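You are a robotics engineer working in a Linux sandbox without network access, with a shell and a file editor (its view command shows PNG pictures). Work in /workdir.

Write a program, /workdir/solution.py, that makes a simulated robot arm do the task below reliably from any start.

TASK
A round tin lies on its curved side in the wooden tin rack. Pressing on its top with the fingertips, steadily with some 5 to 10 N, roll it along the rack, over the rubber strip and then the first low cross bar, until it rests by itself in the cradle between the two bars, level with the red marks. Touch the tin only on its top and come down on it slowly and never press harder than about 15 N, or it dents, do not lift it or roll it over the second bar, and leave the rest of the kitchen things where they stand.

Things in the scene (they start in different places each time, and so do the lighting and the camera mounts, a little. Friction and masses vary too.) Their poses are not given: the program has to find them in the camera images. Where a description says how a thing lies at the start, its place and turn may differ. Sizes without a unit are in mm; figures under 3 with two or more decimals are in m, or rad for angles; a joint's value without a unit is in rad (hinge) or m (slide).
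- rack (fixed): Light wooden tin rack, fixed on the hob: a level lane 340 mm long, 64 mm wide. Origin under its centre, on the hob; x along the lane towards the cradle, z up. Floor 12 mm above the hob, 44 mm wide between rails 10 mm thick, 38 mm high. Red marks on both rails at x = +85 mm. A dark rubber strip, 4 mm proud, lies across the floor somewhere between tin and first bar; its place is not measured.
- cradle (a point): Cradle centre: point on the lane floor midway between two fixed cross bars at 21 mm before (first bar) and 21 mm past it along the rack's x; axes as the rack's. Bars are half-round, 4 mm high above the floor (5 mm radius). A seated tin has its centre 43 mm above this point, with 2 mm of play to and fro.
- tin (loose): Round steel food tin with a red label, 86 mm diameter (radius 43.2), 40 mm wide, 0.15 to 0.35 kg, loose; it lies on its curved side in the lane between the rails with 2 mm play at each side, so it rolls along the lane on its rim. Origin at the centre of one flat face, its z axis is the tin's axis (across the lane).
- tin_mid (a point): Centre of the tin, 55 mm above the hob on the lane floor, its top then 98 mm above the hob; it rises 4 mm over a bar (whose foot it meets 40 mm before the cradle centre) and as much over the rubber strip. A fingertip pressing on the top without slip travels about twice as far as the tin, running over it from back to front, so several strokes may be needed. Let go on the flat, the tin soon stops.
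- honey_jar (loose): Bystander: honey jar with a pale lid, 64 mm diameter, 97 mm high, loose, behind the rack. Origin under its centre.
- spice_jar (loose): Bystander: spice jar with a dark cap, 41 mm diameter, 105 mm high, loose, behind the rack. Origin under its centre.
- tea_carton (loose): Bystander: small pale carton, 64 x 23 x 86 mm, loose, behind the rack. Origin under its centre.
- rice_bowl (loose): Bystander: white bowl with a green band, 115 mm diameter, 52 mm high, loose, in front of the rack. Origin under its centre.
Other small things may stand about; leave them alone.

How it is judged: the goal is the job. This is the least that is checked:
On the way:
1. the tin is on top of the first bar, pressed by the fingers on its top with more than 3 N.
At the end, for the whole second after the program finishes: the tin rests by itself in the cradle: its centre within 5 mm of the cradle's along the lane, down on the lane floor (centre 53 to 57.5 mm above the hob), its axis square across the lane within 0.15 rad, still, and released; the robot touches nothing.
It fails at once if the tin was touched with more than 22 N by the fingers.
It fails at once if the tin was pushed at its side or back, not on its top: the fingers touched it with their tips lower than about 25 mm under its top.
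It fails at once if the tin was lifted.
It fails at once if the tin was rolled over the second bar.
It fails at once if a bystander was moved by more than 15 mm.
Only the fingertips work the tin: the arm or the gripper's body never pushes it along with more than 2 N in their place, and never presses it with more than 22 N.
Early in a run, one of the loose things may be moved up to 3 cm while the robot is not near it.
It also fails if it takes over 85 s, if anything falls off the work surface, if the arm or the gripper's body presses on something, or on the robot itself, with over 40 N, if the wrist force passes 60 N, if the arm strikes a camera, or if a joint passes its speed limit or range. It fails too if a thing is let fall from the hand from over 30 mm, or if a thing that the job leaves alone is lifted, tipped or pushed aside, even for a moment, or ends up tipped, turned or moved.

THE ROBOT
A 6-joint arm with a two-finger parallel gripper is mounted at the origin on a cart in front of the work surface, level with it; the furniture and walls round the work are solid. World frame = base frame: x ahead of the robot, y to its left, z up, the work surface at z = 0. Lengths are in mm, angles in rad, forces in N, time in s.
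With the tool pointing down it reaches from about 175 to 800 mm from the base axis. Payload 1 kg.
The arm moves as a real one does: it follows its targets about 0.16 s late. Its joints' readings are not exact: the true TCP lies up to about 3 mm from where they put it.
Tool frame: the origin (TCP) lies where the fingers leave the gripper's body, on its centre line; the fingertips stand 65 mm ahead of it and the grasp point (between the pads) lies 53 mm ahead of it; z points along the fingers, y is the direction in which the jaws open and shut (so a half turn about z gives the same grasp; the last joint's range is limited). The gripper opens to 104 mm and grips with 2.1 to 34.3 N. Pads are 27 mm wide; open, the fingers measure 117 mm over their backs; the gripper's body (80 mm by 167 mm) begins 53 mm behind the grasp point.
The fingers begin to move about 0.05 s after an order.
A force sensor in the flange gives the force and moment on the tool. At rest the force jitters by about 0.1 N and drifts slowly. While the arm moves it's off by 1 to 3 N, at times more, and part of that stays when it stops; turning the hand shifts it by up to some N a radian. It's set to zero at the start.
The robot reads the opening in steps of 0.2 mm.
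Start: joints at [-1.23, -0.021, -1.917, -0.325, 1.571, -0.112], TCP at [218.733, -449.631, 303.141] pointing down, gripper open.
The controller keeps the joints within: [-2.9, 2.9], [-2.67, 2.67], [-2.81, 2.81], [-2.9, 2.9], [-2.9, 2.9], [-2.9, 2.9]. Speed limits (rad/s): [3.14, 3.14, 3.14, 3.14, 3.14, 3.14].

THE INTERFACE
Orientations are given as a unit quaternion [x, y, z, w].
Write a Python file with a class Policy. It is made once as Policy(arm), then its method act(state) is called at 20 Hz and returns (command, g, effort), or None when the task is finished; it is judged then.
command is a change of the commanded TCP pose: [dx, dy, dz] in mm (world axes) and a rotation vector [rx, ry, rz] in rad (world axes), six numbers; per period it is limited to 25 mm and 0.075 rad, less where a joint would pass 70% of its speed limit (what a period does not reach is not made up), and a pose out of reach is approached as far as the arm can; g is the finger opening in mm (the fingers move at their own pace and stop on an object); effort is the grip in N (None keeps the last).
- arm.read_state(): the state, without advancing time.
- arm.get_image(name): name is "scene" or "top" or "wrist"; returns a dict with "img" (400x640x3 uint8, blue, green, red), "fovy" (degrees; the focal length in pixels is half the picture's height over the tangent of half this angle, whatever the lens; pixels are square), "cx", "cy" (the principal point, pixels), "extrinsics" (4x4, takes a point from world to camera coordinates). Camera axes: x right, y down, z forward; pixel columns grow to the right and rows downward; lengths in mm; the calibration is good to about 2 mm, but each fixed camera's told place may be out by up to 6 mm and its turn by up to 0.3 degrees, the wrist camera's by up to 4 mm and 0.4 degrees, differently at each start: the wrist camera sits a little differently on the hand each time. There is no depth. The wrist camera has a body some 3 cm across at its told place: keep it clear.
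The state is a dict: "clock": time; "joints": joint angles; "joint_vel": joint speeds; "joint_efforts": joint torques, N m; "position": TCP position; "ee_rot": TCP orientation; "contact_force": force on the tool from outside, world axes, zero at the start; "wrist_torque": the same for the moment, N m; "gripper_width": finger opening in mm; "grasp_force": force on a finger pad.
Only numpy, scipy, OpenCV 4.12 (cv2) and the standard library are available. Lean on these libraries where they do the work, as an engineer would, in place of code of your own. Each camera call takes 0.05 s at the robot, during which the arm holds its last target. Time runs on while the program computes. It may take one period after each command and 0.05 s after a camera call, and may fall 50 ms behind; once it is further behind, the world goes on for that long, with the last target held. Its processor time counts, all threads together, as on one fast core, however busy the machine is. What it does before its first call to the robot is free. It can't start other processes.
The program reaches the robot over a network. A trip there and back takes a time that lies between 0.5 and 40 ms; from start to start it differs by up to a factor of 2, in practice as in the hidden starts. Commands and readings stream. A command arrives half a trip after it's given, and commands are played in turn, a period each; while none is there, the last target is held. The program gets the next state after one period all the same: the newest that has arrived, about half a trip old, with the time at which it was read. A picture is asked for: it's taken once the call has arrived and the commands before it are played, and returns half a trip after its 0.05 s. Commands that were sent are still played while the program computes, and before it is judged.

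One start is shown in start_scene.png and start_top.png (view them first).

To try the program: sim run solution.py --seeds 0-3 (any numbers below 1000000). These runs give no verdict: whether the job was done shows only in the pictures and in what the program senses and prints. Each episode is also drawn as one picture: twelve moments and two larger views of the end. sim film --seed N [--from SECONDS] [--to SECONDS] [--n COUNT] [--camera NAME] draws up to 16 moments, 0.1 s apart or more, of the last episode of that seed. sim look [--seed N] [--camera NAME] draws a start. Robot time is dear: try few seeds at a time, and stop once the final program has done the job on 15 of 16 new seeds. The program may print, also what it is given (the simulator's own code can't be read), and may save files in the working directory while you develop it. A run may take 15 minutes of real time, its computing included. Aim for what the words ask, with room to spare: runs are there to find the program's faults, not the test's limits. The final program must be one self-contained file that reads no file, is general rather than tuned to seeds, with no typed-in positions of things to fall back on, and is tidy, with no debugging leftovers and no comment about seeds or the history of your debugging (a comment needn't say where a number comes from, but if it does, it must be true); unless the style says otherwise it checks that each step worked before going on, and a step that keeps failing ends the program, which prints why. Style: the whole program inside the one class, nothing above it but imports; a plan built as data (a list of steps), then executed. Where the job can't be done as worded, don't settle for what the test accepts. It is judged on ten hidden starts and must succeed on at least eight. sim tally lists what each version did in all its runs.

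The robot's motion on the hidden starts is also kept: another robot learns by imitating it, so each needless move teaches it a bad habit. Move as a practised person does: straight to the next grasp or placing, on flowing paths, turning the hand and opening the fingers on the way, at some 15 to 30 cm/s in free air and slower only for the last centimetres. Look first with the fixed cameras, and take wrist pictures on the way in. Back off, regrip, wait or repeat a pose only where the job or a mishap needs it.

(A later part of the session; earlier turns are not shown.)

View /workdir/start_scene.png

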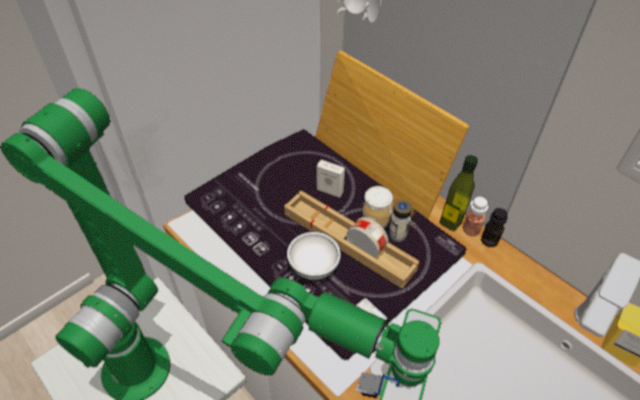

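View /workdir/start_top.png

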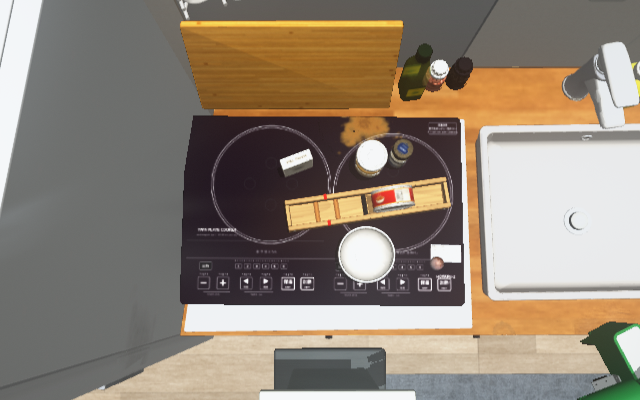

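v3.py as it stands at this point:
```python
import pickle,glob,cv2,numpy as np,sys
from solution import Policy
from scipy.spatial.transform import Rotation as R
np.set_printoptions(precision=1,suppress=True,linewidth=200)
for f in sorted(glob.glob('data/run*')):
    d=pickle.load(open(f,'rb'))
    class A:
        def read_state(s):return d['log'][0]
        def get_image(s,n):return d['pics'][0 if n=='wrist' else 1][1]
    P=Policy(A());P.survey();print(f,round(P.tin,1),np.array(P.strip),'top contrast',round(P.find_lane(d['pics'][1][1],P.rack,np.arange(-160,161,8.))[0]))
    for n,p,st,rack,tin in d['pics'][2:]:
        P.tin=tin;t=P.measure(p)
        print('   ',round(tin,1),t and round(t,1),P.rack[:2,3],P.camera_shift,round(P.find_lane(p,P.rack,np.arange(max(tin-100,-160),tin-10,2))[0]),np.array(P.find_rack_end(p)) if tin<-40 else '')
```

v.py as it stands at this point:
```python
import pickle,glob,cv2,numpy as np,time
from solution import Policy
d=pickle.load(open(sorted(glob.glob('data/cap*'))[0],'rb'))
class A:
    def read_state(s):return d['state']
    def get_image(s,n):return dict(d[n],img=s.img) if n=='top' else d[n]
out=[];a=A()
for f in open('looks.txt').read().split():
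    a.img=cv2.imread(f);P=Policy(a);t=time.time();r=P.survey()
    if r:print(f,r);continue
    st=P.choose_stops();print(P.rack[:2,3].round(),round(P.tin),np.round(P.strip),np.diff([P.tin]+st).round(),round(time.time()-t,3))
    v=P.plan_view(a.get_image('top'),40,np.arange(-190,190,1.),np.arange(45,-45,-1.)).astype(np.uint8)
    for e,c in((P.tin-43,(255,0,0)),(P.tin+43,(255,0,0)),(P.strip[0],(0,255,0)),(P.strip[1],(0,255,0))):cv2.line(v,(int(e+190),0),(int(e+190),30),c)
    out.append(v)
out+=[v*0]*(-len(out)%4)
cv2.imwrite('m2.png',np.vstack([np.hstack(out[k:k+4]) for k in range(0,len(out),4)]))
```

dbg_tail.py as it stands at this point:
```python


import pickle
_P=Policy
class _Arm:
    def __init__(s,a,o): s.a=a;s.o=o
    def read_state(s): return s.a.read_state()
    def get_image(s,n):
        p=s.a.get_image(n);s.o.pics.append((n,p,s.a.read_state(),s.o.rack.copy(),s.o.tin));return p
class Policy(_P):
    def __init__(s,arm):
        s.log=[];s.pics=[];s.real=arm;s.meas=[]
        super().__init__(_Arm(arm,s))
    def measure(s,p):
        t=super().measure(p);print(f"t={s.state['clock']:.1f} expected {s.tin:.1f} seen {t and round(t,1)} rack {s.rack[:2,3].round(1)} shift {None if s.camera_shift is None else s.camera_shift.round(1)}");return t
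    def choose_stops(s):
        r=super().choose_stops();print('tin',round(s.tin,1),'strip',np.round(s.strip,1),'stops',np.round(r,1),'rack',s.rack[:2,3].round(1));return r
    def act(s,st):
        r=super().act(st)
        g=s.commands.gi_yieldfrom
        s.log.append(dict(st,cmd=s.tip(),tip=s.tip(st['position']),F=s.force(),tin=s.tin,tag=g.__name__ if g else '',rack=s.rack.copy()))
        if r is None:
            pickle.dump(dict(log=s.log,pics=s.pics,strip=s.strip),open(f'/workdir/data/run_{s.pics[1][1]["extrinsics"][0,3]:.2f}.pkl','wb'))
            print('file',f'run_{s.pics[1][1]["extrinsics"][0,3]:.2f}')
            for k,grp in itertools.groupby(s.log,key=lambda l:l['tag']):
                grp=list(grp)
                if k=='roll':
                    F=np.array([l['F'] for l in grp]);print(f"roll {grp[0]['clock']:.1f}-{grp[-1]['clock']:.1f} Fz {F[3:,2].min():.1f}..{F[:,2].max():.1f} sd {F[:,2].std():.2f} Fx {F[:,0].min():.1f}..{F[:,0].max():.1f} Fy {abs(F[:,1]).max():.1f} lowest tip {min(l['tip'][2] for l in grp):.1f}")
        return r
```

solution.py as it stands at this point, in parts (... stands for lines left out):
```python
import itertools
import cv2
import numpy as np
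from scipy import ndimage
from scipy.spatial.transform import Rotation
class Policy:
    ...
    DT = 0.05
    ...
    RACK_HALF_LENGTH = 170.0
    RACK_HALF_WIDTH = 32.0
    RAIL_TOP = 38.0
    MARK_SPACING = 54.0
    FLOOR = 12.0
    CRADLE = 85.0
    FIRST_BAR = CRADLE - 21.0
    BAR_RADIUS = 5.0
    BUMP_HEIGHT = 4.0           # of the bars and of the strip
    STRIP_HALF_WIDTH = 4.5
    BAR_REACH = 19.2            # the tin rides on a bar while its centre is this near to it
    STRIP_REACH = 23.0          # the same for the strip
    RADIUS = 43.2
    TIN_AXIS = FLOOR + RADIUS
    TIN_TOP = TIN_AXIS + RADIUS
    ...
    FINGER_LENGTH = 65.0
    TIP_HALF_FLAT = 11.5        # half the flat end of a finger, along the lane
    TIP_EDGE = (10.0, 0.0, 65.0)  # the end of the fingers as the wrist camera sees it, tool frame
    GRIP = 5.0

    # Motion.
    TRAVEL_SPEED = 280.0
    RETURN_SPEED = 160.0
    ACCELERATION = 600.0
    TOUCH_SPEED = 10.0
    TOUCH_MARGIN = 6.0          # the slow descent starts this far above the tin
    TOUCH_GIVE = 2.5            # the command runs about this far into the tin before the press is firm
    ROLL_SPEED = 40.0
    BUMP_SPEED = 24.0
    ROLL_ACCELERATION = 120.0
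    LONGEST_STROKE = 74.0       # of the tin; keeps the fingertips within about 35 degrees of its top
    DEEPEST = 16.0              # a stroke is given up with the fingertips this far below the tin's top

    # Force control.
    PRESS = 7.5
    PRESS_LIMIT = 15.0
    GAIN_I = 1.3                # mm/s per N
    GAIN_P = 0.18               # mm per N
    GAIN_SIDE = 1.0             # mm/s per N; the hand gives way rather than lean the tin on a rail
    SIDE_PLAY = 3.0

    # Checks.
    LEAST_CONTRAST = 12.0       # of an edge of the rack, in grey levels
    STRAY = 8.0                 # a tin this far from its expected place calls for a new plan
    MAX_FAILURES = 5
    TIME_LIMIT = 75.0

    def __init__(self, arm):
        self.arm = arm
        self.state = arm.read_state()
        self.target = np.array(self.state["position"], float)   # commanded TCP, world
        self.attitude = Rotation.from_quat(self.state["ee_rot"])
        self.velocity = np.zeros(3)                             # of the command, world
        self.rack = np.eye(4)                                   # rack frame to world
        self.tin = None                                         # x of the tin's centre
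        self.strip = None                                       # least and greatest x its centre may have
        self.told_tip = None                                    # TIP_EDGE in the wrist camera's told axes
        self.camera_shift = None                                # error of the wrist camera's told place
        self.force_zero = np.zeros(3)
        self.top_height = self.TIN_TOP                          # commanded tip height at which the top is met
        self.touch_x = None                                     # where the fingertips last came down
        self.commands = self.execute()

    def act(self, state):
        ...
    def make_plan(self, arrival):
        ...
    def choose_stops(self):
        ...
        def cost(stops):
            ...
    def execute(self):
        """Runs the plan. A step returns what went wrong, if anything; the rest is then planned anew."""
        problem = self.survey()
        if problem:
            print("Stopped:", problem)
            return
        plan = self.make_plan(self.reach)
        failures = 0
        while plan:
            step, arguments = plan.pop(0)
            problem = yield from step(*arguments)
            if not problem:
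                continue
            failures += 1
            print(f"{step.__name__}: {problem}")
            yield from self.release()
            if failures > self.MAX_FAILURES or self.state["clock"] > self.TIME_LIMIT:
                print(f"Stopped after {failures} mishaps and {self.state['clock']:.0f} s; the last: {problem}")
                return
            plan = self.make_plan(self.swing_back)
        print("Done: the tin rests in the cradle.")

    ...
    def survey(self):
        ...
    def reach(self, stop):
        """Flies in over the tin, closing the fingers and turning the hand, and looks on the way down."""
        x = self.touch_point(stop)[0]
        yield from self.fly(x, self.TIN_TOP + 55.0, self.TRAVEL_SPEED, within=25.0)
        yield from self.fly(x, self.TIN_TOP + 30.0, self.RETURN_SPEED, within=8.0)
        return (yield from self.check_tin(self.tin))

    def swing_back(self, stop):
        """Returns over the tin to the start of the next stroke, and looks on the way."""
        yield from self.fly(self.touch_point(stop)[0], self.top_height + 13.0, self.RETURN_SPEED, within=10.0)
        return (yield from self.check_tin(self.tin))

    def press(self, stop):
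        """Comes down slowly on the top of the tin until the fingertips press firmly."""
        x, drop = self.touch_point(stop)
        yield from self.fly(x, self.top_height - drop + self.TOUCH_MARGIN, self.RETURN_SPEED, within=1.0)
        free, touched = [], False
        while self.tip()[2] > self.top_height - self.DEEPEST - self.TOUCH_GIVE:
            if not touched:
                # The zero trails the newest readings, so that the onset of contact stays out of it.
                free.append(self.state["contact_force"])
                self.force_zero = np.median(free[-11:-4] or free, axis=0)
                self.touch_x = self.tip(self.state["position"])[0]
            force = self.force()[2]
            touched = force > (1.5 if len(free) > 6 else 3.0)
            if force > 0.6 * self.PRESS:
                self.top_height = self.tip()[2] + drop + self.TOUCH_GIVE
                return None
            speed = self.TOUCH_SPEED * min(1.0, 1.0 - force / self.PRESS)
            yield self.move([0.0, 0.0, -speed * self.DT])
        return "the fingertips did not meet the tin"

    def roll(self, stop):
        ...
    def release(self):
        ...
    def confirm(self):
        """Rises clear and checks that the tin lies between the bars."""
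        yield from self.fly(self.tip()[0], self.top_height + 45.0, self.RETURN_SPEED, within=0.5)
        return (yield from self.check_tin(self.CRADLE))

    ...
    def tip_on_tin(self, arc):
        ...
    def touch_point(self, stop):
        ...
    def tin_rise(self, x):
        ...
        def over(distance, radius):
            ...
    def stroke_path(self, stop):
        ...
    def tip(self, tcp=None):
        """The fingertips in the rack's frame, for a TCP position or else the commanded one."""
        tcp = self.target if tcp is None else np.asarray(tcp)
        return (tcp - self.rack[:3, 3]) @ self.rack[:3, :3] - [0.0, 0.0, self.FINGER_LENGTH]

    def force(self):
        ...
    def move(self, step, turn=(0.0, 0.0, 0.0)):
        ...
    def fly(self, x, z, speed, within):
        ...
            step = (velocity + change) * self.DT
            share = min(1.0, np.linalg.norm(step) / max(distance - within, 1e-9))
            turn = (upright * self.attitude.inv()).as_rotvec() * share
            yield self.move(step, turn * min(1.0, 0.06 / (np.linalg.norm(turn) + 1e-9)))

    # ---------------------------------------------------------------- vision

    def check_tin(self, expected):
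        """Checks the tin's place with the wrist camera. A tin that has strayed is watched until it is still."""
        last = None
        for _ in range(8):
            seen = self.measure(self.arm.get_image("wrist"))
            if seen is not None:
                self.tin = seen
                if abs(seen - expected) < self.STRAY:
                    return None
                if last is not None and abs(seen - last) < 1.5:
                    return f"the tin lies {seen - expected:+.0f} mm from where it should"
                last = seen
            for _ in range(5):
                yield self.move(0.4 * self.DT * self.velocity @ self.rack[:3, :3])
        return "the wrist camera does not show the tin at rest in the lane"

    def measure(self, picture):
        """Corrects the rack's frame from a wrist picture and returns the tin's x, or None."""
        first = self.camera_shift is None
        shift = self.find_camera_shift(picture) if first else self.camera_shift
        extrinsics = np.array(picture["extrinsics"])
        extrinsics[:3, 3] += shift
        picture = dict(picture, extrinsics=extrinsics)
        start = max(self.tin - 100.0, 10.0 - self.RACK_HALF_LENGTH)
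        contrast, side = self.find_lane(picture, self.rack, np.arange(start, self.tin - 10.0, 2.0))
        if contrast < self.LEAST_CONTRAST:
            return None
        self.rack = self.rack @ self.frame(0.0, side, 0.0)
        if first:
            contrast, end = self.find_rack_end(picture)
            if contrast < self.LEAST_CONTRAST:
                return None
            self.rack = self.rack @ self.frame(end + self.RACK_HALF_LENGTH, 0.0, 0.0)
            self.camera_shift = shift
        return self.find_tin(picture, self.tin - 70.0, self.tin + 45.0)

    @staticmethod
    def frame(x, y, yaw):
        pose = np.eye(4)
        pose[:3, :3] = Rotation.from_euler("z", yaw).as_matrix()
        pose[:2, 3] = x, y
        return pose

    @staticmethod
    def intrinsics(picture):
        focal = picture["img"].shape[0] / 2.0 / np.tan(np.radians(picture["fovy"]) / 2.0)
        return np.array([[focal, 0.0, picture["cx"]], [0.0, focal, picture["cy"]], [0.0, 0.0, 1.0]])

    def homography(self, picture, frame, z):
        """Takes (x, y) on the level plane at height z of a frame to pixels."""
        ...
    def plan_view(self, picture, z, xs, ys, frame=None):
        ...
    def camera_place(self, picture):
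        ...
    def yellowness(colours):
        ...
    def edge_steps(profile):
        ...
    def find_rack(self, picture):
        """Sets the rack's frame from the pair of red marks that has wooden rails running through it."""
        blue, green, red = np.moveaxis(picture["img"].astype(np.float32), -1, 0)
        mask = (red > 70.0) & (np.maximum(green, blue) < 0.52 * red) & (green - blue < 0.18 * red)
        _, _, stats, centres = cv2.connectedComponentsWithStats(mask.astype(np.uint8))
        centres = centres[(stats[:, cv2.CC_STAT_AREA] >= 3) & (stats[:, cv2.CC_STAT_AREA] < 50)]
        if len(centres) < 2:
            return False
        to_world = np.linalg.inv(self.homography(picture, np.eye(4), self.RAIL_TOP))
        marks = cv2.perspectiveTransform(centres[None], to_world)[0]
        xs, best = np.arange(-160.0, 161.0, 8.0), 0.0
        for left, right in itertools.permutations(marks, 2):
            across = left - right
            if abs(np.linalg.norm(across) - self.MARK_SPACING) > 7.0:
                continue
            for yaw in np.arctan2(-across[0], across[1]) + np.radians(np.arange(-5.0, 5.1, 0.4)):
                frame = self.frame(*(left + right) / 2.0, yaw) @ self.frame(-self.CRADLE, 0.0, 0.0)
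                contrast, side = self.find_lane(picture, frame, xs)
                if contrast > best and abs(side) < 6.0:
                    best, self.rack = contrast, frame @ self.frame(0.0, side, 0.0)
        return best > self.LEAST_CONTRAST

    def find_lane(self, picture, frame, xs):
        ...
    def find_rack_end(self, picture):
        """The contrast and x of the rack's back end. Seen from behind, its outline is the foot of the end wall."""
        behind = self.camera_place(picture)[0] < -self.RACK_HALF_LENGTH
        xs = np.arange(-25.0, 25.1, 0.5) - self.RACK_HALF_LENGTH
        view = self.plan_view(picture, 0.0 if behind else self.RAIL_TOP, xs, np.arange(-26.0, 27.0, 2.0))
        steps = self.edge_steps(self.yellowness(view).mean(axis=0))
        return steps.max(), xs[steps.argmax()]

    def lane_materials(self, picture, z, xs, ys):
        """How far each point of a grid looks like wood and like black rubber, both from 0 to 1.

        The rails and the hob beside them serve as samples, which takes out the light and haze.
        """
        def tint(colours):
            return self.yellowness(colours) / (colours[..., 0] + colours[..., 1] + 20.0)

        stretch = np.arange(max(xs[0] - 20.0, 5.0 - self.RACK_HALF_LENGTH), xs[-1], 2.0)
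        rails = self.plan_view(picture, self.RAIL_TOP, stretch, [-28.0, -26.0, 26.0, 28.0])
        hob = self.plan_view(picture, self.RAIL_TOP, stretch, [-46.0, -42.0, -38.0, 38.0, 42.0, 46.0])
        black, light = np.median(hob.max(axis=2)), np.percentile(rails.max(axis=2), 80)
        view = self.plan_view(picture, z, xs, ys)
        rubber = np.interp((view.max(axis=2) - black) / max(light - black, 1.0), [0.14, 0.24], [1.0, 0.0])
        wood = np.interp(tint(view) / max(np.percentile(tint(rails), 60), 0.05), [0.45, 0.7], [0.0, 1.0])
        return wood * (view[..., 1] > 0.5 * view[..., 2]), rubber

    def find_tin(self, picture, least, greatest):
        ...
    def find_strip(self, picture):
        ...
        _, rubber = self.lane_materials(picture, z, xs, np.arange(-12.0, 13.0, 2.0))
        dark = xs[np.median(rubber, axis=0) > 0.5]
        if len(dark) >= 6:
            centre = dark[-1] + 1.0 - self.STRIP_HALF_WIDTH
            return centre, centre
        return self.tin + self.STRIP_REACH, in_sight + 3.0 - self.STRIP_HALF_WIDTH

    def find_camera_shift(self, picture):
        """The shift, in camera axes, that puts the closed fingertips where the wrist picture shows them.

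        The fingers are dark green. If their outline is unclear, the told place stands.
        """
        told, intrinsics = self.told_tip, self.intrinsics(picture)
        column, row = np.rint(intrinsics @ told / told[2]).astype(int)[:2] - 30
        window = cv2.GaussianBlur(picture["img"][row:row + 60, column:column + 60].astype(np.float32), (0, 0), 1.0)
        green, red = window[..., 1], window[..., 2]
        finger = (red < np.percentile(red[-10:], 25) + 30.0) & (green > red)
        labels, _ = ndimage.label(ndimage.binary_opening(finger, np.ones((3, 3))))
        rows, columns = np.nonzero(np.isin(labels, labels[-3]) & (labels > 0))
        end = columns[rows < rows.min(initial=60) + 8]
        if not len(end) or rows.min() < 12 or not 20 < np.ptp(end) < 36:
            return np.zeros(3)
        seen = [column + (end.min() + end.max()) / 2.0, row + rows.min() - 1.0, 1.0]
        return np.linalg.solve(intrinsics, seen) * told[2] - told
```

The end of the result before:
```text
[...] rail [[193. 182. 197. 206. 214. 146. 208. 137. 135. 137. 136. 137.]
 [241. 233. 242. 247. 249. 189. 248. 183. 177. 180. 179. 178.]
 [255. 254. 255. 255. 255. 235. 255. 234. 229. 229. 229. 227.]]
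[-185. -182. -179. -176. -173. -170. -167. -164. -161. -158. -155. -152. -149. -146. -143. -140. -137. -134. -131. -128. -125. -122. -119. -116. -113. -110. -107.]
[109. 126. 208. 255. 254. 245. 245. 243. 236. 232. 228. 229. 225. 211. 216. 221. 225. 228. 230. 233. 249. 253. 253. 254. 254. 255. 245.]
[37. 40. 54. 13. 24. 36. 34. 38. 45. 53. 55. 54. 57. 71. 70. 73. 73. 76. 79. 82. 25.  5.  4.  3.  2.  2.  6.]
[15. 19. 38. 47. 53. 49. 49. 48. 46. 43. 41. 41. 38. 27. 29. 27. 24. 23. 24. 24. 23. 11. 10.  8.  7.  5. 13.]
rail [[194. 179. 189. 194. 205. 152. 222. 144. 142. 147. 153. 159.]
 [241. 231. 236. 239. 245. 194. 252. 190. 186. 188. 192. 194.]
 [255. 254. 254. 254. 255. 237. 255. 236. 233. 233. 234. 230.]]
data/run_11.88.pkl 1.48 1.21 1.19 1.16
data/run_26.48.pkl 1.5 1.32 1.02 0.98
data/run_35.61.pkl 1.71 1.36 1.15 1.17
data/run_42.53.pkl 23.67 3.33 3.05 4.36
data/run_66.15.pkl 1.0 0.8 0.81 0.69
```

```bash
cd /workdir; python3 - <<'E'
s=open('solution.py').read()
def rep(a,b):
    global s
    assert s.count(a)==1,a
    s=s.replace(a,b)
def block(a,z,b):
    global s
    i=s.index(a);j=s.index(z,i) if z else len(s);s=s[:i]+b+s[j:]
rep('''        wood = np.interp(tint(view) / max(np.percentile(tint(rails), 60), 0.05), [0.45, 0.7], [0.0, 1.0])
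        return wood * (view[..., 1] > 0.5 * view[..., 2]), rubber
''','''        not_grey = np.interp(tint(view) / max(np.percentile(tint(rails), 70), 0.05), [0.45, 0.7], [0.0, 1.0])
        not_red = np.interp(self.yellowness(view) / np.maximum(view[..., 2] - view[..., 1], 1.0), [0.4, 0.6], [0.0, 1.0])
        return not_grey * not_red, rubber
''')
block("    def measure","    @staticmethod\n    def frame",'''    def measure(self, picture):
        """Corrects the rack's frame from a wrist picture and returns the tin's x, or None."""
        start = max(self.tin - 100.0, 10.0 - self.RACK_HALF_LENGTH)
        contrast, side = self.find_lane(picture, self.rack, np.arange(start, self.tin - 10.0, 2.0))
        if contrast < self.LEAST_CONTRAST:
            return None
        self.rack = self.rack @ self.frame(0.0, side, 0.0)
        if not self.rack_end_seen:
            contrast, end = self.find_rack_end(picture)
            if contrast < self.LEAST_CONTRAST:
                return None
            self.rack = self.rack @ self.frame(end + self.RACK_HALF_LENGTH, 0.0, 0.0)
            self.rack_end_seen = True
        self.locate_fingertips(picture)
        return self.find_tin(picture, self.tin - 70.0, self.tin + 45.0)

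''')
rep("        self.camera_shift = None                                # error of the wrist camera's told place\n",
"        self.tip_error = np.zeros(3)                            # seen less told place of the fingertips, world\n        self.rack_end_seen = False\n")
rep("return (tcp - self.rack[:3, 3])","return (tcp + self.tip_error - self.rack[:3, 3])")
rep('''    def find_camera_shift(self, picture):
        """The shift, in camera axes, that puts the closed fingertips where the wrist picture shows them.

        The fingers are dark green. If their outline is unclear, the told place stands.
''','''    def locate_fingertips(self, picture):
        """Notes how far the closed fingertips show from their told place, which takes out the camera's error.

        The fingers are dark green. If their outline is unclear, the last estimate stands.
''')
rep("            return np.zeros(3)\n        seen","            return\n        seen")
rep("        return np.linalg.solve(intrinsics, seen) * told[2] - told\n","        self.tip_error = (np.linalg.solve(intrinsics, seen) * told[2] - told) @ np.asarray(picture[\"extrinsics\"])[:3, :3]\n")
rep('''back end. Seen from behind, its outline is the foot of the end wall."""''','''back end. Seen from behind, it is taken halfway up the end wall."""''')
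rep("0.0 if behind else self.RAIL_TOP, xs","self.RAIL_TOP * (0.5 if behind else 1.0), xs")
rep("DEEPEST = 16.0","DEEPEST = 12.0")
rep("        while self.tip()[2] > self.top_height - self.DEEPEST - self.TOUCH_GIVE:","        while self.tip()[2] > self.top_height - drop - self.TOUCH_SEARCH:")
rep("    TOUCH_GIVE =","    TOUCH_SEARCH = 10.0         # and is given up this far below where the tin should be\n    TOUCH_GIVE =")
rep("def check_tin(self, expected)","def check_tin(self, expected, tolerance)")
rep("abs(seen - expected) < self.STRAY","abs(seen - expected) < tolerance")
s=s.replace("self.check_tin(self.tin)","self.check_tin(self.tin, self.STRAY)")
rep("self.check_tin(self.CRADLE)","self.check_tin(self.CRADLE, self.SEATED)")
rep("    MAX_FAILURES","    SEATED = 12.0               # a tin seen this near the cradle's centre can only rest between the bars\n    MAX_FAILURES")
open('solution.py','w').write(s)
E
sed -i 's/{None if s.camera_shift is None else s.camera_shift.round(1)}/{s.tip_error.round(1)}/' dbg_tail.py
cat > v3.py <<'E'
import pickle,glob,cv2,numpy as np,sys
from solution import Policy
np.set_printoptions(precision=1,suppress=True,linewidth=200)
def bloom(im,gain,k,tint=(1,1,1)):
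    x=(im/255.)**2.2*gain*np.array(tint)
    x=x+k*cv2.GaussianBlur(np.maximum(x-.5,0),(0,0),25)
    return (np.clip(x,0,1)**(1/2.2)*255).astype(np.uint8)
for f in sorted(glob.glob('data/run*')):
  d=pickle.load(open(f,'rb'));print(f)
  for g in((1,0),(1.3,.5),(1.6,.8),(.5,0),(1.2,.5,(.75,.9,1.1)),(1,.3,(1.2,1,.85))):
    B=lambda p:dict(p,img=bloom(p['img'],*g))
    class A:
        def read_state(s):return d['log'][0]
        def get_image(s,n):return B(d['pics'][0 if n=='wrist' else 1][1])
    P=Policy(A());r=P.survey()
    if r:print(g,r);continue
    o=[round(P.tin,1),np.array(P.strip)]
    for n,p,st,rack,tin in d['pics'][2:]:
        P.tin=tin;t=P.measure(B(p));o.append(t and round(t,1))
    print('  ',*o,P.rack[:2,3],P.tip_error,g)
E
python3 v3.py; python3 v.py | awk '{printf "%s%s",$0,(NR%2?"   |   ":"\n")}'
```

```text
data/run_11.88.pkl
   -60.3 [-0.3 -0.3] -58.4 -27.0 30.1 86.5 [534.6  69.9] [-0.8  0.1 -0. ] (1, 0)
   -59.3 [0.3 0.3] -58.4 -27.0 29.1 86.5 [535.   70.1] [-0.2  1.4  0.4] (1.3, 0.5)
   -59.3 [-0.2 -0.2] -57.4 -27.0 30.1 86.5 [534.7  69.8] [0.2 4.6 1.3] (1.6, 0.8)
   -60.3 [0.3 0.3] -58.4 -28.0 29.1 86.5 [534.8  70.2] [-0.6  0.1 -0. ] (0.5, 0)
   -60.3 [0.2 0.2] -58.4 -28.0 29.1 86.5 [535.   70.2] [0.9 6.3 1.8] (1.2, 0.5, (0.75, 0.9, 1.1))
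   -60.3 [0.2 0.2] -58.4 -28.0 29.1 86.5 [535.   70.2] [-0.5  0.5  0.1] (1, 0.3, (1.2, 1, 0.85))
data/run_26.48.pkl
   -47.3 [0.3 0.3] -45.2 24.9 87.5 [553.1  31.5] [-1.2 -2.7 -0.8] (1, 0)
   -47.3 [0.3 0.3] -44.1 23.9 86.5 [553.2  32. ] [-0.7 -0.4 -0.2] (1.3, 0.5)
   -46.3 [0.4 0.4] -43.1 23.9 86.5 [553.1  32.3] [0.3 3.1 0.9] (1.6, 0.8)
   -47.3 [0.3 0.3] -45.2 24.9 87.5 [553.1  31.5] [-1.3 -3.1 -1. ] (0.5, 0)
   -47.3 [0.4 0.4] -45.2 23.9 86.5 [553.3  32. ] [-0.7 -0.4 -0.2] (1.2, 0.5, (0.75, 0.9, 1.1))
   -47.3 [0.3 0.3] -45.2 23.9 87.5 [553.1  31.5] [-1.2 -2.7 -0.8] (1, 0.3, (1.2, 1, 0.85))
data/run_35.61.pkl
   -61.1 [-7.3 -7.3] -59.4 -33.8 25.0 84.5 [542.9  50.1] [-0.1 -2.  -0.6] (1, 0)
   -61.1 [-7.3 -7.3] -59.4 -34.9 25.0 84.5 [542.6  50.2] [-0.1 -1.5 -0.4] (1.3, 0.5)
   -61.1 [-6.9 -6.9] -52.1 -32.8 26.0 85.5 [542.8  49.4] [-0.1 -1.5 -0.4] (1.6, 0.8)
   -62.1 [-7.4 -7.4] -59.4 -33.8 25.0 85.5 [542.7  49.8] [-0.3 -2.  -0.6] (0.5, 0)
   -61.1 [-6.9 -6.9] -59.4 -34.9 25.0 84.5 [543.2  50.2] [-0.1 -1.5 -0.4] (1.2, 0.5, (0.75, 0.9, 1.1))
   -62.1 [-7.4 -7.4] -59.4 -33.8 25.0 84.5 [542.7  49.7] [-0.1 -2.  -0.6] (1, 0.3, (1.2, 1, 0.85))
data/run_42.53.pkl
   -96.6 [-6.6 -6.6] -93.6 -31.9 28.1 87.5 [543.4 -50.5] [-0.5 -0.6 -0.2] (1, 0)
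   -96.6 [-6.6 -6.6] -93.6 -31.9 29.1 89.5 [543.3 -50.4] [-0.8 -0.7 -0.2] (1.3, 0.5)
(1.6, 0.8) the top camera does not show the rack with the tin in it
   -96.6 [-6.6 -6.6] -93.6 -31.9 28.1 87.5 [543.1 -50.5] [-0.7 -1.1 -0.3] (0.5, 0)
(1.2, 0.5, (0.75, 0.9, 1.1)) the top camera does not show the rack with the tin in it
   -96.6 [-6.6 -6.6] -93.6 -32.9 27.1 87.5 [543.2 -50.1] [-0.5 -1.1 -0.3] (1, 0.3, (1.2, 1, 0.85))
data/run_66.15.pkl
   -99.0 [7.9 7.9] -100.3 -100.2 -100.0 -46.4 -46.2 -46.1 -12.9 37.0 84.5 [522.3  76.4] [-2.3 10.2  3. ] (1, 0)
   -99.0 [7.9 7.9] -99.3 -99.2 -99.0 -45.4 -45.2 -45.1 -12.9 36.9 85.5 [522.7  75.5] [0. 0. 0.] (1.3, 0.5)
   -99.0 [7.4 7.4] None None None -47.4 -47.2 -47.1 -14.9 34.9 83.5 [521.8  77.4] [0. 0. 0.] (1.6, 0.8)
   -99.0 [7.9 7.9] -100.3 -100.2 -100.0 -46.4 -46.2 -46.1 -12.9 37.0 84.5 [522.6  76.5] [-2.5 10.2  3. ] (0.5, 0)
   -99.0 [7.9 7.9] -101.3 -101.2 -101.0 -46.4 -46.2 -46.1 -15.0 36.0 83.5 [522.4  76.9] [0. 0. 0.] (1.2, 0.5, (0.75, 0.9, 1.1))
   -99.0 [8.4 8.4] -100.3 -100.2 -101.0 -46.4 -46.2 -46.1 -13.9 37.0 84.5 [522.6  76.3] [ 0.8 -0.4 -0.2] (1, 0.3, (1.2, 1, 0.85))
[488. 156.] -64 [10. 10.] [48. 52. 49.] 0.019   |   [558.  99.] -45 [-22.  -2.] [69. 61.] 0.016
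[515. 120.] -45 [1. 1.] [71. 59.] 0.015   |   [520. -48.] -61 [7. 7.] [42. 52. 51.] 0.015
[513.  74.] -67 [-12. -12.] [29. 62. 61.] 0.017   |   [510. 102.] -67 [-9. -9.] [33. 60. 59.] 0.016
[526.  96.] -85 [11. 11.] [61. 60. 49.] 0.017   |   [530. -59.] -91 [-6. -6.] [59. 58. 59.] 0.017
[535. -84.] -79 [-15. -15.] [39. 62. 63.] 0.016   |   [482.  -4.] -73 [-3. -3.] [45. 56. 57.] 0.016
[498. -48.] -96 [-14. -14.] [55. 62. 63.] 0.016   |   [483. -43.] -91 [3. 3.] [58. 60. 57.] 0.017
[521.  52.] -83 [-20. -20.] [37. 66. 65.] 0.017   |   [528. -56.] -96 [-4. -4.] [59. 60. 61.] 0.017
[517.  17.] -52 [-2. -2.] [24. 56. 57.] 0.016   |   [508. -38.] -89 [-22. -22.] [40. 66. 67.] 0.017
[535.  72.] -86 [-6. -6.] [54. 58. 59.] 0.016   |   [567.  70.] -89 [-5. -5.] [59. 58. 57.] 0.017
[509. 128.] -75 [-4. -4.] [45. 58. 57.] 0.017   |   [485.  11.] -69 [4. 4.] [47. 54. 53.] 0.015
[522. -53.] -46 [-2. -2.] [70. 61.] 0.017   |   [559. -34.] -86 [0. 0.] [58. 56. 57.] 0.015
[529. -39.] -53 [5. 5.] [33. 52. 53.] 0.015   |   [549. -44.] -56 [-33. -16.] [70. 71.] 0.015
[525. -36.] -76 [-1. -1.] [49. 56. 55.] 0.015   |   [566.  89.] -82 [-19. -19.] [36. 66. 65.] 0.015
[529.  29.] -74 [-19. -19.] [30. 64. 65.] 0.015   |   [497. -30.] -88 [-12. -12.] [49. 62. 61.] 0.016
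[527.  30.] -74 [-20. -20.] [28. 66. 65.] 0.017   |   [521. -69.] -52 [5. 5.] [29. 54. 53.] 0.018
[516.  21.] -62 [4. 4.] [40. 54. 53.] 0.016   |   [547.  27.] -64 [-19. -19.] [72. 34. 43.] 0.016
[565.  64.] -47 [7. 7.] [27. 52. 53.] 0.016   |   [500.  76.] -68 [-1. -1.] [42. 56. 55.] 0.015
[510.  70.] -91 [-14. -14.] [51. 62. 63.] 0.016   |   [536. -85.] -50 [-13. -13.] [68. 67.] 0.018
[509. -51.] -89 [7. 7.] [61. 62. 51.] 0.018   |   [508. -81.] -99 [-7. -7.] [61. 62. 61.] 0.02
[469. -16.] -96 [7. 7.] [65. 64. 51.] 0.019   |   [538. -24.] -52 [10. 10.] [36. 52. 49.] 0.017
```

```bash
cd /workdir; python3 - <<'E'
s=open('solution.py').read()
def rep(a,b):
    global s
    assert s.count(a)==1,a
    s=s.replace(a,b)
i=s.index("    def locate_fingertips")
s=s[:i]+'''    def locate_fingertips(self, picture):
        """Notes how far the closed fingertips show from their told place, which takes out the camera's error.

        Their end is matched as a dark, blunt wedge; the clearest match so far stands.
        """
        rows, columns = np.mgrid[-6:13, -20:21]
        outside = (rows < 0) | (np.abs(columns) > 12.0 + 0.22 * rows)
        wedge = cv2.GaussianBlur(outside.astype(np.float32), (0, 0), 1.0)
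        told, intrinsics, reach = self.told_tip, self.intrinsics(picture), 15
        u, v = np.rint(intrinsics @ told / told[2]).astype(int)[:2] - reach
        window = picture["img"][v - 6:v + 2 * reach + 13, u - 20:u + 2 * reach + 21, 2]
        scores = cv2.matchTemplate(np.log(window.astype(np.float32) + 10.0), wedge, cv2.TM_CCOEFF_NORMED)
        _, score, _, (du, dv) = cv2.minMaxLoc(scores)
        if score > self.tip_score:
            seen = np.linalg.solve(intrinsics, [u + du, v + dv - 0.5, 1.0]) * told[2]
            self.tip_score, self.tip_error = score, (seen - told) @ np.asarray(picture["extrinsics"])[:3, :3]
'''
rep("        self.rack_end_seen = False\n","        self.tip_score = 0.8                                    # the match that a new tip_error has to beat\n        self.rack_end_seen = False\n")
rep("        mask = (red > 70.0) & (np.maximum(green, blue) < 0.52 * red) & (green - blue < 0.18 * red)\n","        mask = red - 2.0 * green + blue > 55.0\n")
rep("(stats[:, cv2.CC_STAT_AREA] < 50)","(stats[:, cv2.CC_STAT_AREA] < 60)")
open('solution.py','w').write(s)
E
sed -i 's/P.tip_error,g)/P.tip_error,round(P.tip_score,2),g)/' v3.py; python3 v3.py; python3 v.py | awk '{printf "%s%s",$0,(NR%2?"   |   ":"\n")}'
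python3 - <<'E'
import pickle,glob,numpy as np
from solution import Policy
np.set_printoptions(precision=1,suppress=True)
for f in sorted(glob.glob('data/run*')):
    d=pickle.load(open(f,'rb'));P=Policy.__new__(Policy);P.told_tip=np.array([5.3,22.1,162]);o=[]
    for n,p,*_ in d['pics'][2:]:
        P.tip_score=0;P.locate_fingertips(p);o+=[round(P.tip_score,2),(p['extrinsics'][:3,:3]@P.tip_error)[:2]]
    print(*o)
E
```

```text
data/run_11.88.pkl
   -60.3 [-0.3 -0.3] -58.4 -27.0 30.1 86.5 [534.7  69.8] [-0.4  0.7  0.2] 0.92 (1, 0)
   -60.3 [-0.2 -0.2] -58.4 -28.0 29.1 85.5 [534.5  70.5] [-0.4  0.7  0.2] 0.9 (1.3, 0.5)
   -60.3 [-0.3 -0.3] -58.4 -27.0 30.1 86.5 [534.8  69.9] [-0.4  0.7  0.2] 0.9 (1.6, 0.8)
   -60.3 [-0.2 -0.2] -58.4 -28.0 29.1 86.5 [534.8  70.2] [-0.4  0.7  0.2] 0.92 (0.5, 0)
   -60.3 [0.3 0.3] -58.4 -28.0 29.1 86.5 [534.9  70.2] [-0.4  0.7  0.2] 0.9 (1.2, 0.5, (0.75, 0.9, 1.1))
   -60.3 [-0.3 -0.3] -58.4 -28.0 29.1 86.5 [534.8  70.3] [-0.4  0.7  0.2] 0.91 (1, 0.3, (1.2, 1, 0.85))
data/run_26.48.pkl
   -47.3 [0.3 0.3] -45.2 23.9 86.5 [553.3  31.9] [-1.2 -1.9 -0.6] 0.89 (1, 0)
   -47.3 [0.4 0.4] -44.1 23.9 86.5 [552.9  32.1] [-1.2 -1.9 -0.6] 0.82 (1.3, 0.5)
   -46.3 [0.4 0.4] -43.1 23.9 86.5 [553.2  32.3] [-1.5 -1.4 -0.5] 0.81 (1.6, 0.8)
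   -47.3 [0.3 0.3] -44.2 24.9 87.5 [552.9  31.5] [-1.2 -1.9 -0.6] 0.89 (0.5, 0)
   -47.3 [0.4 0.4] -45.2 23.9 86.5 [552.9  31.9] [-1.2 -1.9 -0.6] 0.82 (1.2, 0.5, (0.75, 0.9, 1.1))
   -47.3 [0.3 0.3] -45.2 23.9 87.5 [553.1  31.5] [-1.3 -2.4 -0.8] 0.85 (1, 0.3, (1.2, 1, 0.85))
data/run_35.61.pkl
   -61.1 [-7.4 -7.4] -59.4 -33.8 25.0 84.5 [542.7  50. ] [-0.1 -1.3 -0.4] 0.91 (1, 0)
   -61.1 [-6.9 -6.9] -59.4 -33.8 25.0 84.5 [542.8  50.1] [-0.6 -0.8 -0.2] 0.9 (1.3, 0.5)
   -61.1 [-7.3 -7.3] -52.1 -32.8 26.0 85.5 [542.4  49.2] [-0.6 -0.8 -0.2] 0.91 (1.6, 0.8)
   -61.1 [-7.4 -7.4] -59.4 -33.8 25.0 84.5 [542.7  50.1] [-0.1 -1.3 -0.4] 0.91 (0.5, 0)
   -61.1 [-6.9 -6.9] -59.4 -34.9 25.0 84.5 [542.8  50.1] [-0.6 -0.8 -0.2] 0.9 (1.2, 0.5, (0.75, 0.9, 1.1))
   -61.1 [-7.4 -7.4] -59.4 -34.9 24.0 84.5 [542.8  50.1] [-0.6 -1.3 -0.4] 0.9 (1, 0.3, (1.2, 1, 0.85))
data/run_42.53.pkl
   -96.6 [-6.1 -6.1] -93.6 -31.9 28.1 88.5 [543.6 -50.5] [-0.5 -0.9 -0.2] 0.92 (1, 0)
   -96.6 [-6.6 -6.6] -93.6 -32.9 28.1 88.5 [543.2 -50. ] [-0.5 -1.3 -0.4] 0.92 (1.3, 0.5)
(1.6, 0.8) the top camera does not show the rack with the tin in it
   -96.6 [-6.1 -6.1] -93.6 -31.9 28.1 87.5 [543.4 -50.5] [-0.5 -0.9 -0.2] 0.92 (0.5, 0)
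   -96.6 [-6.6 -6.6] -93.6 -31.9 28.1 88.5 [543.3 -50.1] [-0.5 -1.3 -0.4] 0.92 (1.2, 0.5, (0.75, 0.9, 1.1))
   -96.6 [-6.6 -6.6] -93.6 -31.9 28.1 88.5 [543.4 -50.4] [-0.5 -0.9 -0.2] 0.92 (1, 0.3, (1.2, 1, 0.85))
data/run_66.15.pkl
   -99.0 [7.9 7.9] -100.3 -100.2 -100.0 -46.4 -46.2 -46.1 -12.9 37.0 84.5 [522.3  76.2] [ 0.5 -0.2 -0.1] 0.9 (1, 0)
   -99.0 [7.9 7.9] -99.3 -99.2 -99.0 -45.4 -45.2 -45.1 -12.9 38.0 85.5 [522.5  75.3] [ 0.  -0.4 -0.1] 0.89 (1.3, 0.5)
   -99.0 [7.9 7.9] None None None -47.4 -47.2 -47.1 -13.9 34.9 83.5 [522.1  77.4] [ 0.9 -0.1 -0.1] 0.81 (1.6, 0.8)
   -99.0 [7.9 7.9] -100.3 -100.2 -101.0 -46.4 -46.2 -46.1 -13.9 37.0 84.5 [522.4  76.5] [ 0.5 -0.2 -0.1] 0.9 (0.5, 0)
   -99.0 [7.9 7.9] -101.3 -101.3 -99.9 -46.4 -46.2 -47.1 -15.0 36.0 83.5 [522.4  76.8] [ 0.  -0.4 -0.1] 0.89 (1.2, 0.5, (0.75, 0.9, 1.1))
   -99.0 [7.9 7.9] -101.4 -100.2 -101.0 -46.4 -46.2 -47.1 -13.9 37.0 84.5 [522.3  76.4] [ 0.5 -0.2 -0.1] 0.9 (1, 0.3, (1.2, 1, 0.85))
[488. 156.] -64 [10. 10.] [48. 52. 49.] 0.021   |   [558.  99.] -45 [-22.  -2.] [69. 61.] 0.017
[515. 120.] -45 [0. 0.] [71. 59.] 0.015   |   [520. -49.] -61 [7. 7.] [42. 52. 51.] 0.015
[514.  74.] -67 [-12. -12.] [29. 62. 61.] 0.015   |   [509. 101.] -67 [-9. -9.] [33. 60. 59.] 0.015
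[526.  96.] -85 [11. 11.] [61. 60. 49.] 0.016   |   [530. -60.] -91 [-5. -5.] [59. 58. 59.] 0.014
[535. -84.] -79 [-15. -15.] [39. 62. 63.] 0.014   |   [483.  -4.] -73 [-3. -3.] [45. 56. 57.] 0.014
[498. -48.] -96 [-14. -14.] [55. 62. 63.] 0.015   |   [483. -43.] -91 [3. 3.] [58. 60. 57.] 0.016
[521.  52.] -83 [-20. -20.] [37. 66. 65.] 0.017   |   [528. -56.] -96 [-5. -5.] [59. 60. 61.] 0.017
[518.  17.] -52 [-2. -2.] [24. 56. 57.] 0.016   |   [508. -38.] -89 [-22. -22.] [40. 66. 67.] 0.017
[535.  72.] -86 [-6. -6.] [54. 58. 59.] 0.016   |   [567.  70.] -89 [-5. -5.] [59. 58. 57.] 0.017
[509. 128.] -75 [-4. -4.] [45. 58. 57.] 0.015   |   [486.  11.] -69 [4. 4.] [47. 54. 53.] 0.016
[522. -53.] -46 [-2. -2.] [70. 61.] 0.015   |   [559. -34.] -86 [0. 0.] [58. 56. 57.] 0.016
[529. -39.] -53 [5. 5.] [33. 52. 53.] 0.014   |   [549. -45.] -56 [-33. -16.] [70. 71.] 0.014
[525. -36.] -76 [-1. -1.] [49. 56. 55.] 0.014   |   [566.  90.] -83 [-20. -20.] [37. 66. 65.] 0.015
[529.  29.] -74 [-19. -19.] [30. 64. 65.] 0.014   |   [497. -30.] -88 [-12. -12.] [49. 62. 61.] 0.014
[526.  30.] -74 [-20. -20.] [28. 66. 65.] 0.014   |   [521. -70.] -52 [5. 5.] [29. 54. 53.] 0.014
[516.  21.] -62 [4. 4.] [40. 54. 53.] 0.015   |   [546.  28.] -64 [-20. -20.] [70. 36. 43.] 0.014
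[565.  64.] -47 [7. 7.] [27. 52. 53.] 0.014   |   [500.  76.] -68 [-1. -1.] [40. 56. 57.] 0.013
[510.  70.] -91 [-14. -14.] [51. 62. 63.] 0.015   |   [536. -84.] -50 [-14. -14.] [68. 67.] 0.014
[509. -51.] -89 [7. 7.] [61. 62. 51.] 0.014   |   [508. -81.] -99 [-7. -7.] [61. 62. 61.] 0.015
[469. -16.] -96 [7. 7.] [65. 64. 51.] 0.015   |   [538. -24.] -52 [10. 10.] [36. 52. 49.] 0.015
0.91 [0.6 0.5] 0.92 [0.6 0.5] 0.9 [0.6 0.5] 0.86 [0.6 1. ]
0.87 [ 0.6 -2.3] 0.89 [ 0.6 -2.3] 0.86 [ 0.1 -2.3]
0.89 [ 0.1 -0.9] 0.91 [ 0.1 -1.4] 0.88 [ 0.1 -0.9] 0.84 [-0.4 -0.9]
0.91 [ 0.6 -0.4] 0.92 [ 0.6 -0.9] 0.91 [ 0.6 -0.9] 0.88 [ 0.6 -0.4]
0.67 [-1.8 -0.9] 0.88 [ 0.1 -0.4] 0.9 [-0.4 -0.4] 0.82 [-0.8 -0.4] 0.77 [ 0.1 -0.9] 0.79 [-0.4 -0.9] 0.79 [ 0.1 -0.9] 0.82 [ 0.1 -0.9] 0.75 [ 0.1 -0.4]
```

```bash
cd /workdir; python3 - <<'E'
s=open('solution.py').read()
a='''        not_red = np.interp(self.yellowness(view) / np.maximum(view[..., 2] - view[..., 1], 1.0), [0.4, 0.6], [0.0, 1.0])
'''
assert a in s
s=s.replace(a,'''        redness = np.maximum(view[..., 2] - view[..., 1], 1.0)
        not_red = np.interp(self.yellowness(view) / redness, [0.4, 0.6], [0.0, 1.0])
''')
open('solution.py','w').write(s)
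E
awk 'length>120{print FILENAME":"NR}' solution.py; sim run solution.py --seeds 301,400-407 | grep -v drawn
```

```text
seed 301: ran (25.07 s)
  peaks (forces smoothed over 0.04 s; joint_speed as a share of its limit): {'wrist_N': 9.65, 'joint_speed': 0.22}
  printed:
    Done: the tin rests in the cradle.
seed 400: ran (20.99 s)
  peaks (forces smoothed over 0.04 s; joint_speed as a share of its limit): {'wrist_N': 10.11, 'joint_speed': 0.3}
  printed:
    Done: the tin rests in the cradle.
seed 401: ran (23.12 s)
  peaks (forces smoothed over 0.04 s; joint_speed as a share of its limit): {'wrist_N': 9.82, 'joint_speed': 0.23}
  printed:
    Done: the tin rests in the cradle.
seed 402: ran (23.7 s)
  peaks (forces smoothed over 0.04 s; joint_speed as a share of its limit): {'wrist_N': 9.74, 'joint_speed': 0.31}
  printed:
    Done: the tin rests in the cradle.
seed 403: ran (24.66 s)
  peaks (forces smoothed over 0.04 s; joint_speed as a share of its limit): {'wrist_N': 10.2, 'joint_speed': 0.23}
  printed:
    Done: the tin rests in the cradle.
seed 404: ran (24.23 s)
  peaks (forces smoothed over 0.04 s; joint_speed as a share of its limit): {'wrist_N': 9.45, 'joint_speed': 0.28}
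  printed:
    Done: the tin rests in the cradle.
seed 405: ran (24.27 s)
  peaks (forces smoothed over 0.04 s; joint_speed as a share of its limit): {'wrist_N': 9.81, 'joint_speed': 0.22}
  printed:
    Done: the tin rests in the cradle.
seed 406: ran (22.57 s)
  peaks (forces smoothed over 0.04 s; joint_speed as a share of its limit): {'wrist_N': 9.95, 'joint_speed': 0.28}
  printed:
    Done: the tin rests in the cradle.
seed 407: ran (23.91 s)
  peaks (forces smoothed over 0.04 s; joint_speed as a share of its limit): {'wrist_N': 9.61, 'joint_speed': 0.28}
  printed:
    Done: the tin rests in the cradle.
9 run
```

```bash
cd /workdir; sim run solution.py --seeds 408-415 | grep -v drawn; python3 - <<'E'
import cv2,glob,numpy as np
T=[]
for s in range(400,416):
    im=cv2.imread(glob.glob(f'pics/film_*_{s}.png')[-1]);b=im[675:]
    t=np.hstack([b[:340,150:480],b[70:410,730:1060]]);cv2.putText(t,str(s),(5,20),0,.7,(0,255,255),2);T.append(cv2.resize(t,None,fx=.75,fy=.75,interpolation=cv2.INTER_AREA))
cv2.imwrite('m.png',np.vstack([np.hstack(T[k:k+4]) for k in range(0,16,4)]))
E
sim tally solution.py
```

View /workdir/m.png

```text
seed 408: ran (20.32 s)
  peaks (forces smoothed over 0.04 s; joint_speed as a share of its limit): {'wrist_N': 10.79, 'joint_speed': 0.36}
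  printed:
    Done: the tin rests in the cradle.
seed 409: ran (22.9 s)
  peaks (forces smoothed over 0.04 s; joint_speed as a share of its limit): {'wrist_N': 9.58, 'joint_speed': 0.23}
  printed:
    Done: the tin rests in the cradle.
seed 410: ran (22.13 s)
  peaks (forces smoothed over 0.04 s; joint_speed as a share of its limit): {'wrist_N': 9.26, 'joint_speed': 0.29}
  printed:
    Done: the tin rests in the cradle.
seed 411: ran (22.26 s)
  peaks (forces smoothed over 0.04 s; joint_speed as a share of its limit): {'wrist_N': 10.71, 'joint_speed': 0.24}
  printed:
    Done: the tin rests in the cradle.
seed 412: ran (22.66 s)
  peaks (forces smoothed over 0.04 s; joint_speed as a share of its limit): {'wrist_N': 8.97, 'joint_speed': 0.33}
  printed:
    Done: the tin rests in the cradle.
seed 413: ran (23.95 s)
  peaks (forces smoothed over 0.04 s; joint_speed as a share of its limit): {'wrist_N': 9.67, 'joint_speed': 0.35}
  printed:
    Done: the tin rests in the cradle.
seed 414: ran (22.62 s)
  peaks (forces smoothed over 0.04 s; joint_speed as a share of its limit): {'wrist_N': 8.99, 'joint_speed': 0.27}
  printed:
    Done: the tin rests in the cradle.
seed 415: ran (21.66 s)
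  peaks (forces smoothed over 0.04 s; joint_speed as a share of its limit): {'wrist_N': 9.59, 'joint_speed': 0.28}
  printed:
    Done: the tin rests in the cradle.
8 run
version 1, cap.py: 6 runs, on seeds 1-6; peak wrist force 0 N, highest fall 0 mm, largest shift of a thing to be left alone 0 mm
version 2, probe.py: 1 runs, on seeds 2; peak wrist force 10 N, highest fall 0 mm, largest shift of a thing to be left alone 0 mm
version 3, dbg.py: 2 runs, on seeds 2-3; peak wrist force 10 N, highest fall 0 mm, largest shift of a thing to be left alone 0 mm
version 4, dbg.py: 4 runs, on seeds 11-13,18; peak wrist force 10 N, highest fall 0 mm, largest shift of a thing to be left alone 0 mm
version 5, dbg2.py: 2 runs, on seeds 4,9; peak wrist force 10 N, highest fall 0 mm, largest shift of a thing to be left alone 0 mm
version 6, dbg2.py: 4 runs, on seeds 20-23; peak wrist force 10 N, highest fall 0 mm, largest shift of a thing to be left alone 0 mm
version 7, solution.py: 8 runs, on seeds 300-307; peak wrist force 10 N, highest fall 0 mm, largest shift of a thing to be left alone 0 mm
version 8, dbg.py: 1 runs, on seeds 301; peak wrist force 10 N, highest fall 0 mm, largest shift of a thing to be left alone 0 mm
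version 9, solution.py as it stands: 17 runs, on seeds 301,400-415; peak wrist force 11 N, highest fall 0 mm, largest shift of a thing to be left alone 0 mm
```

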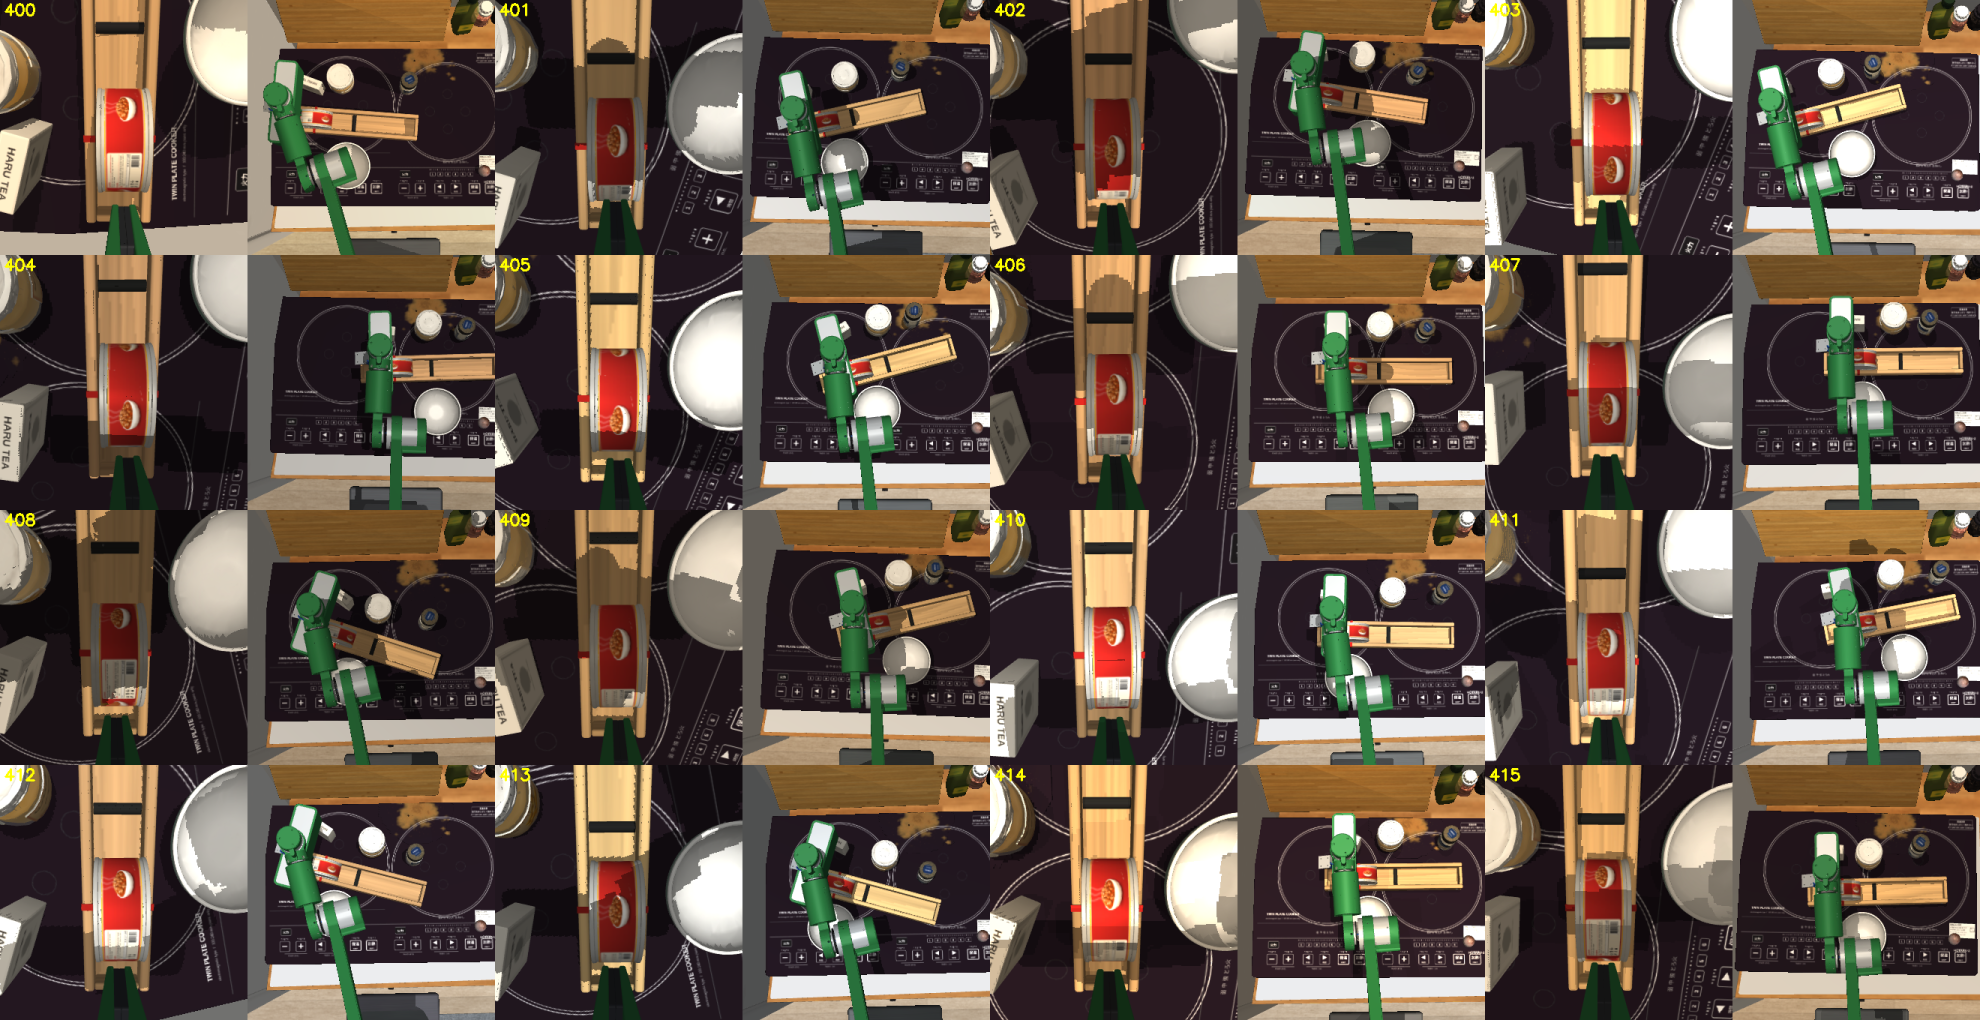

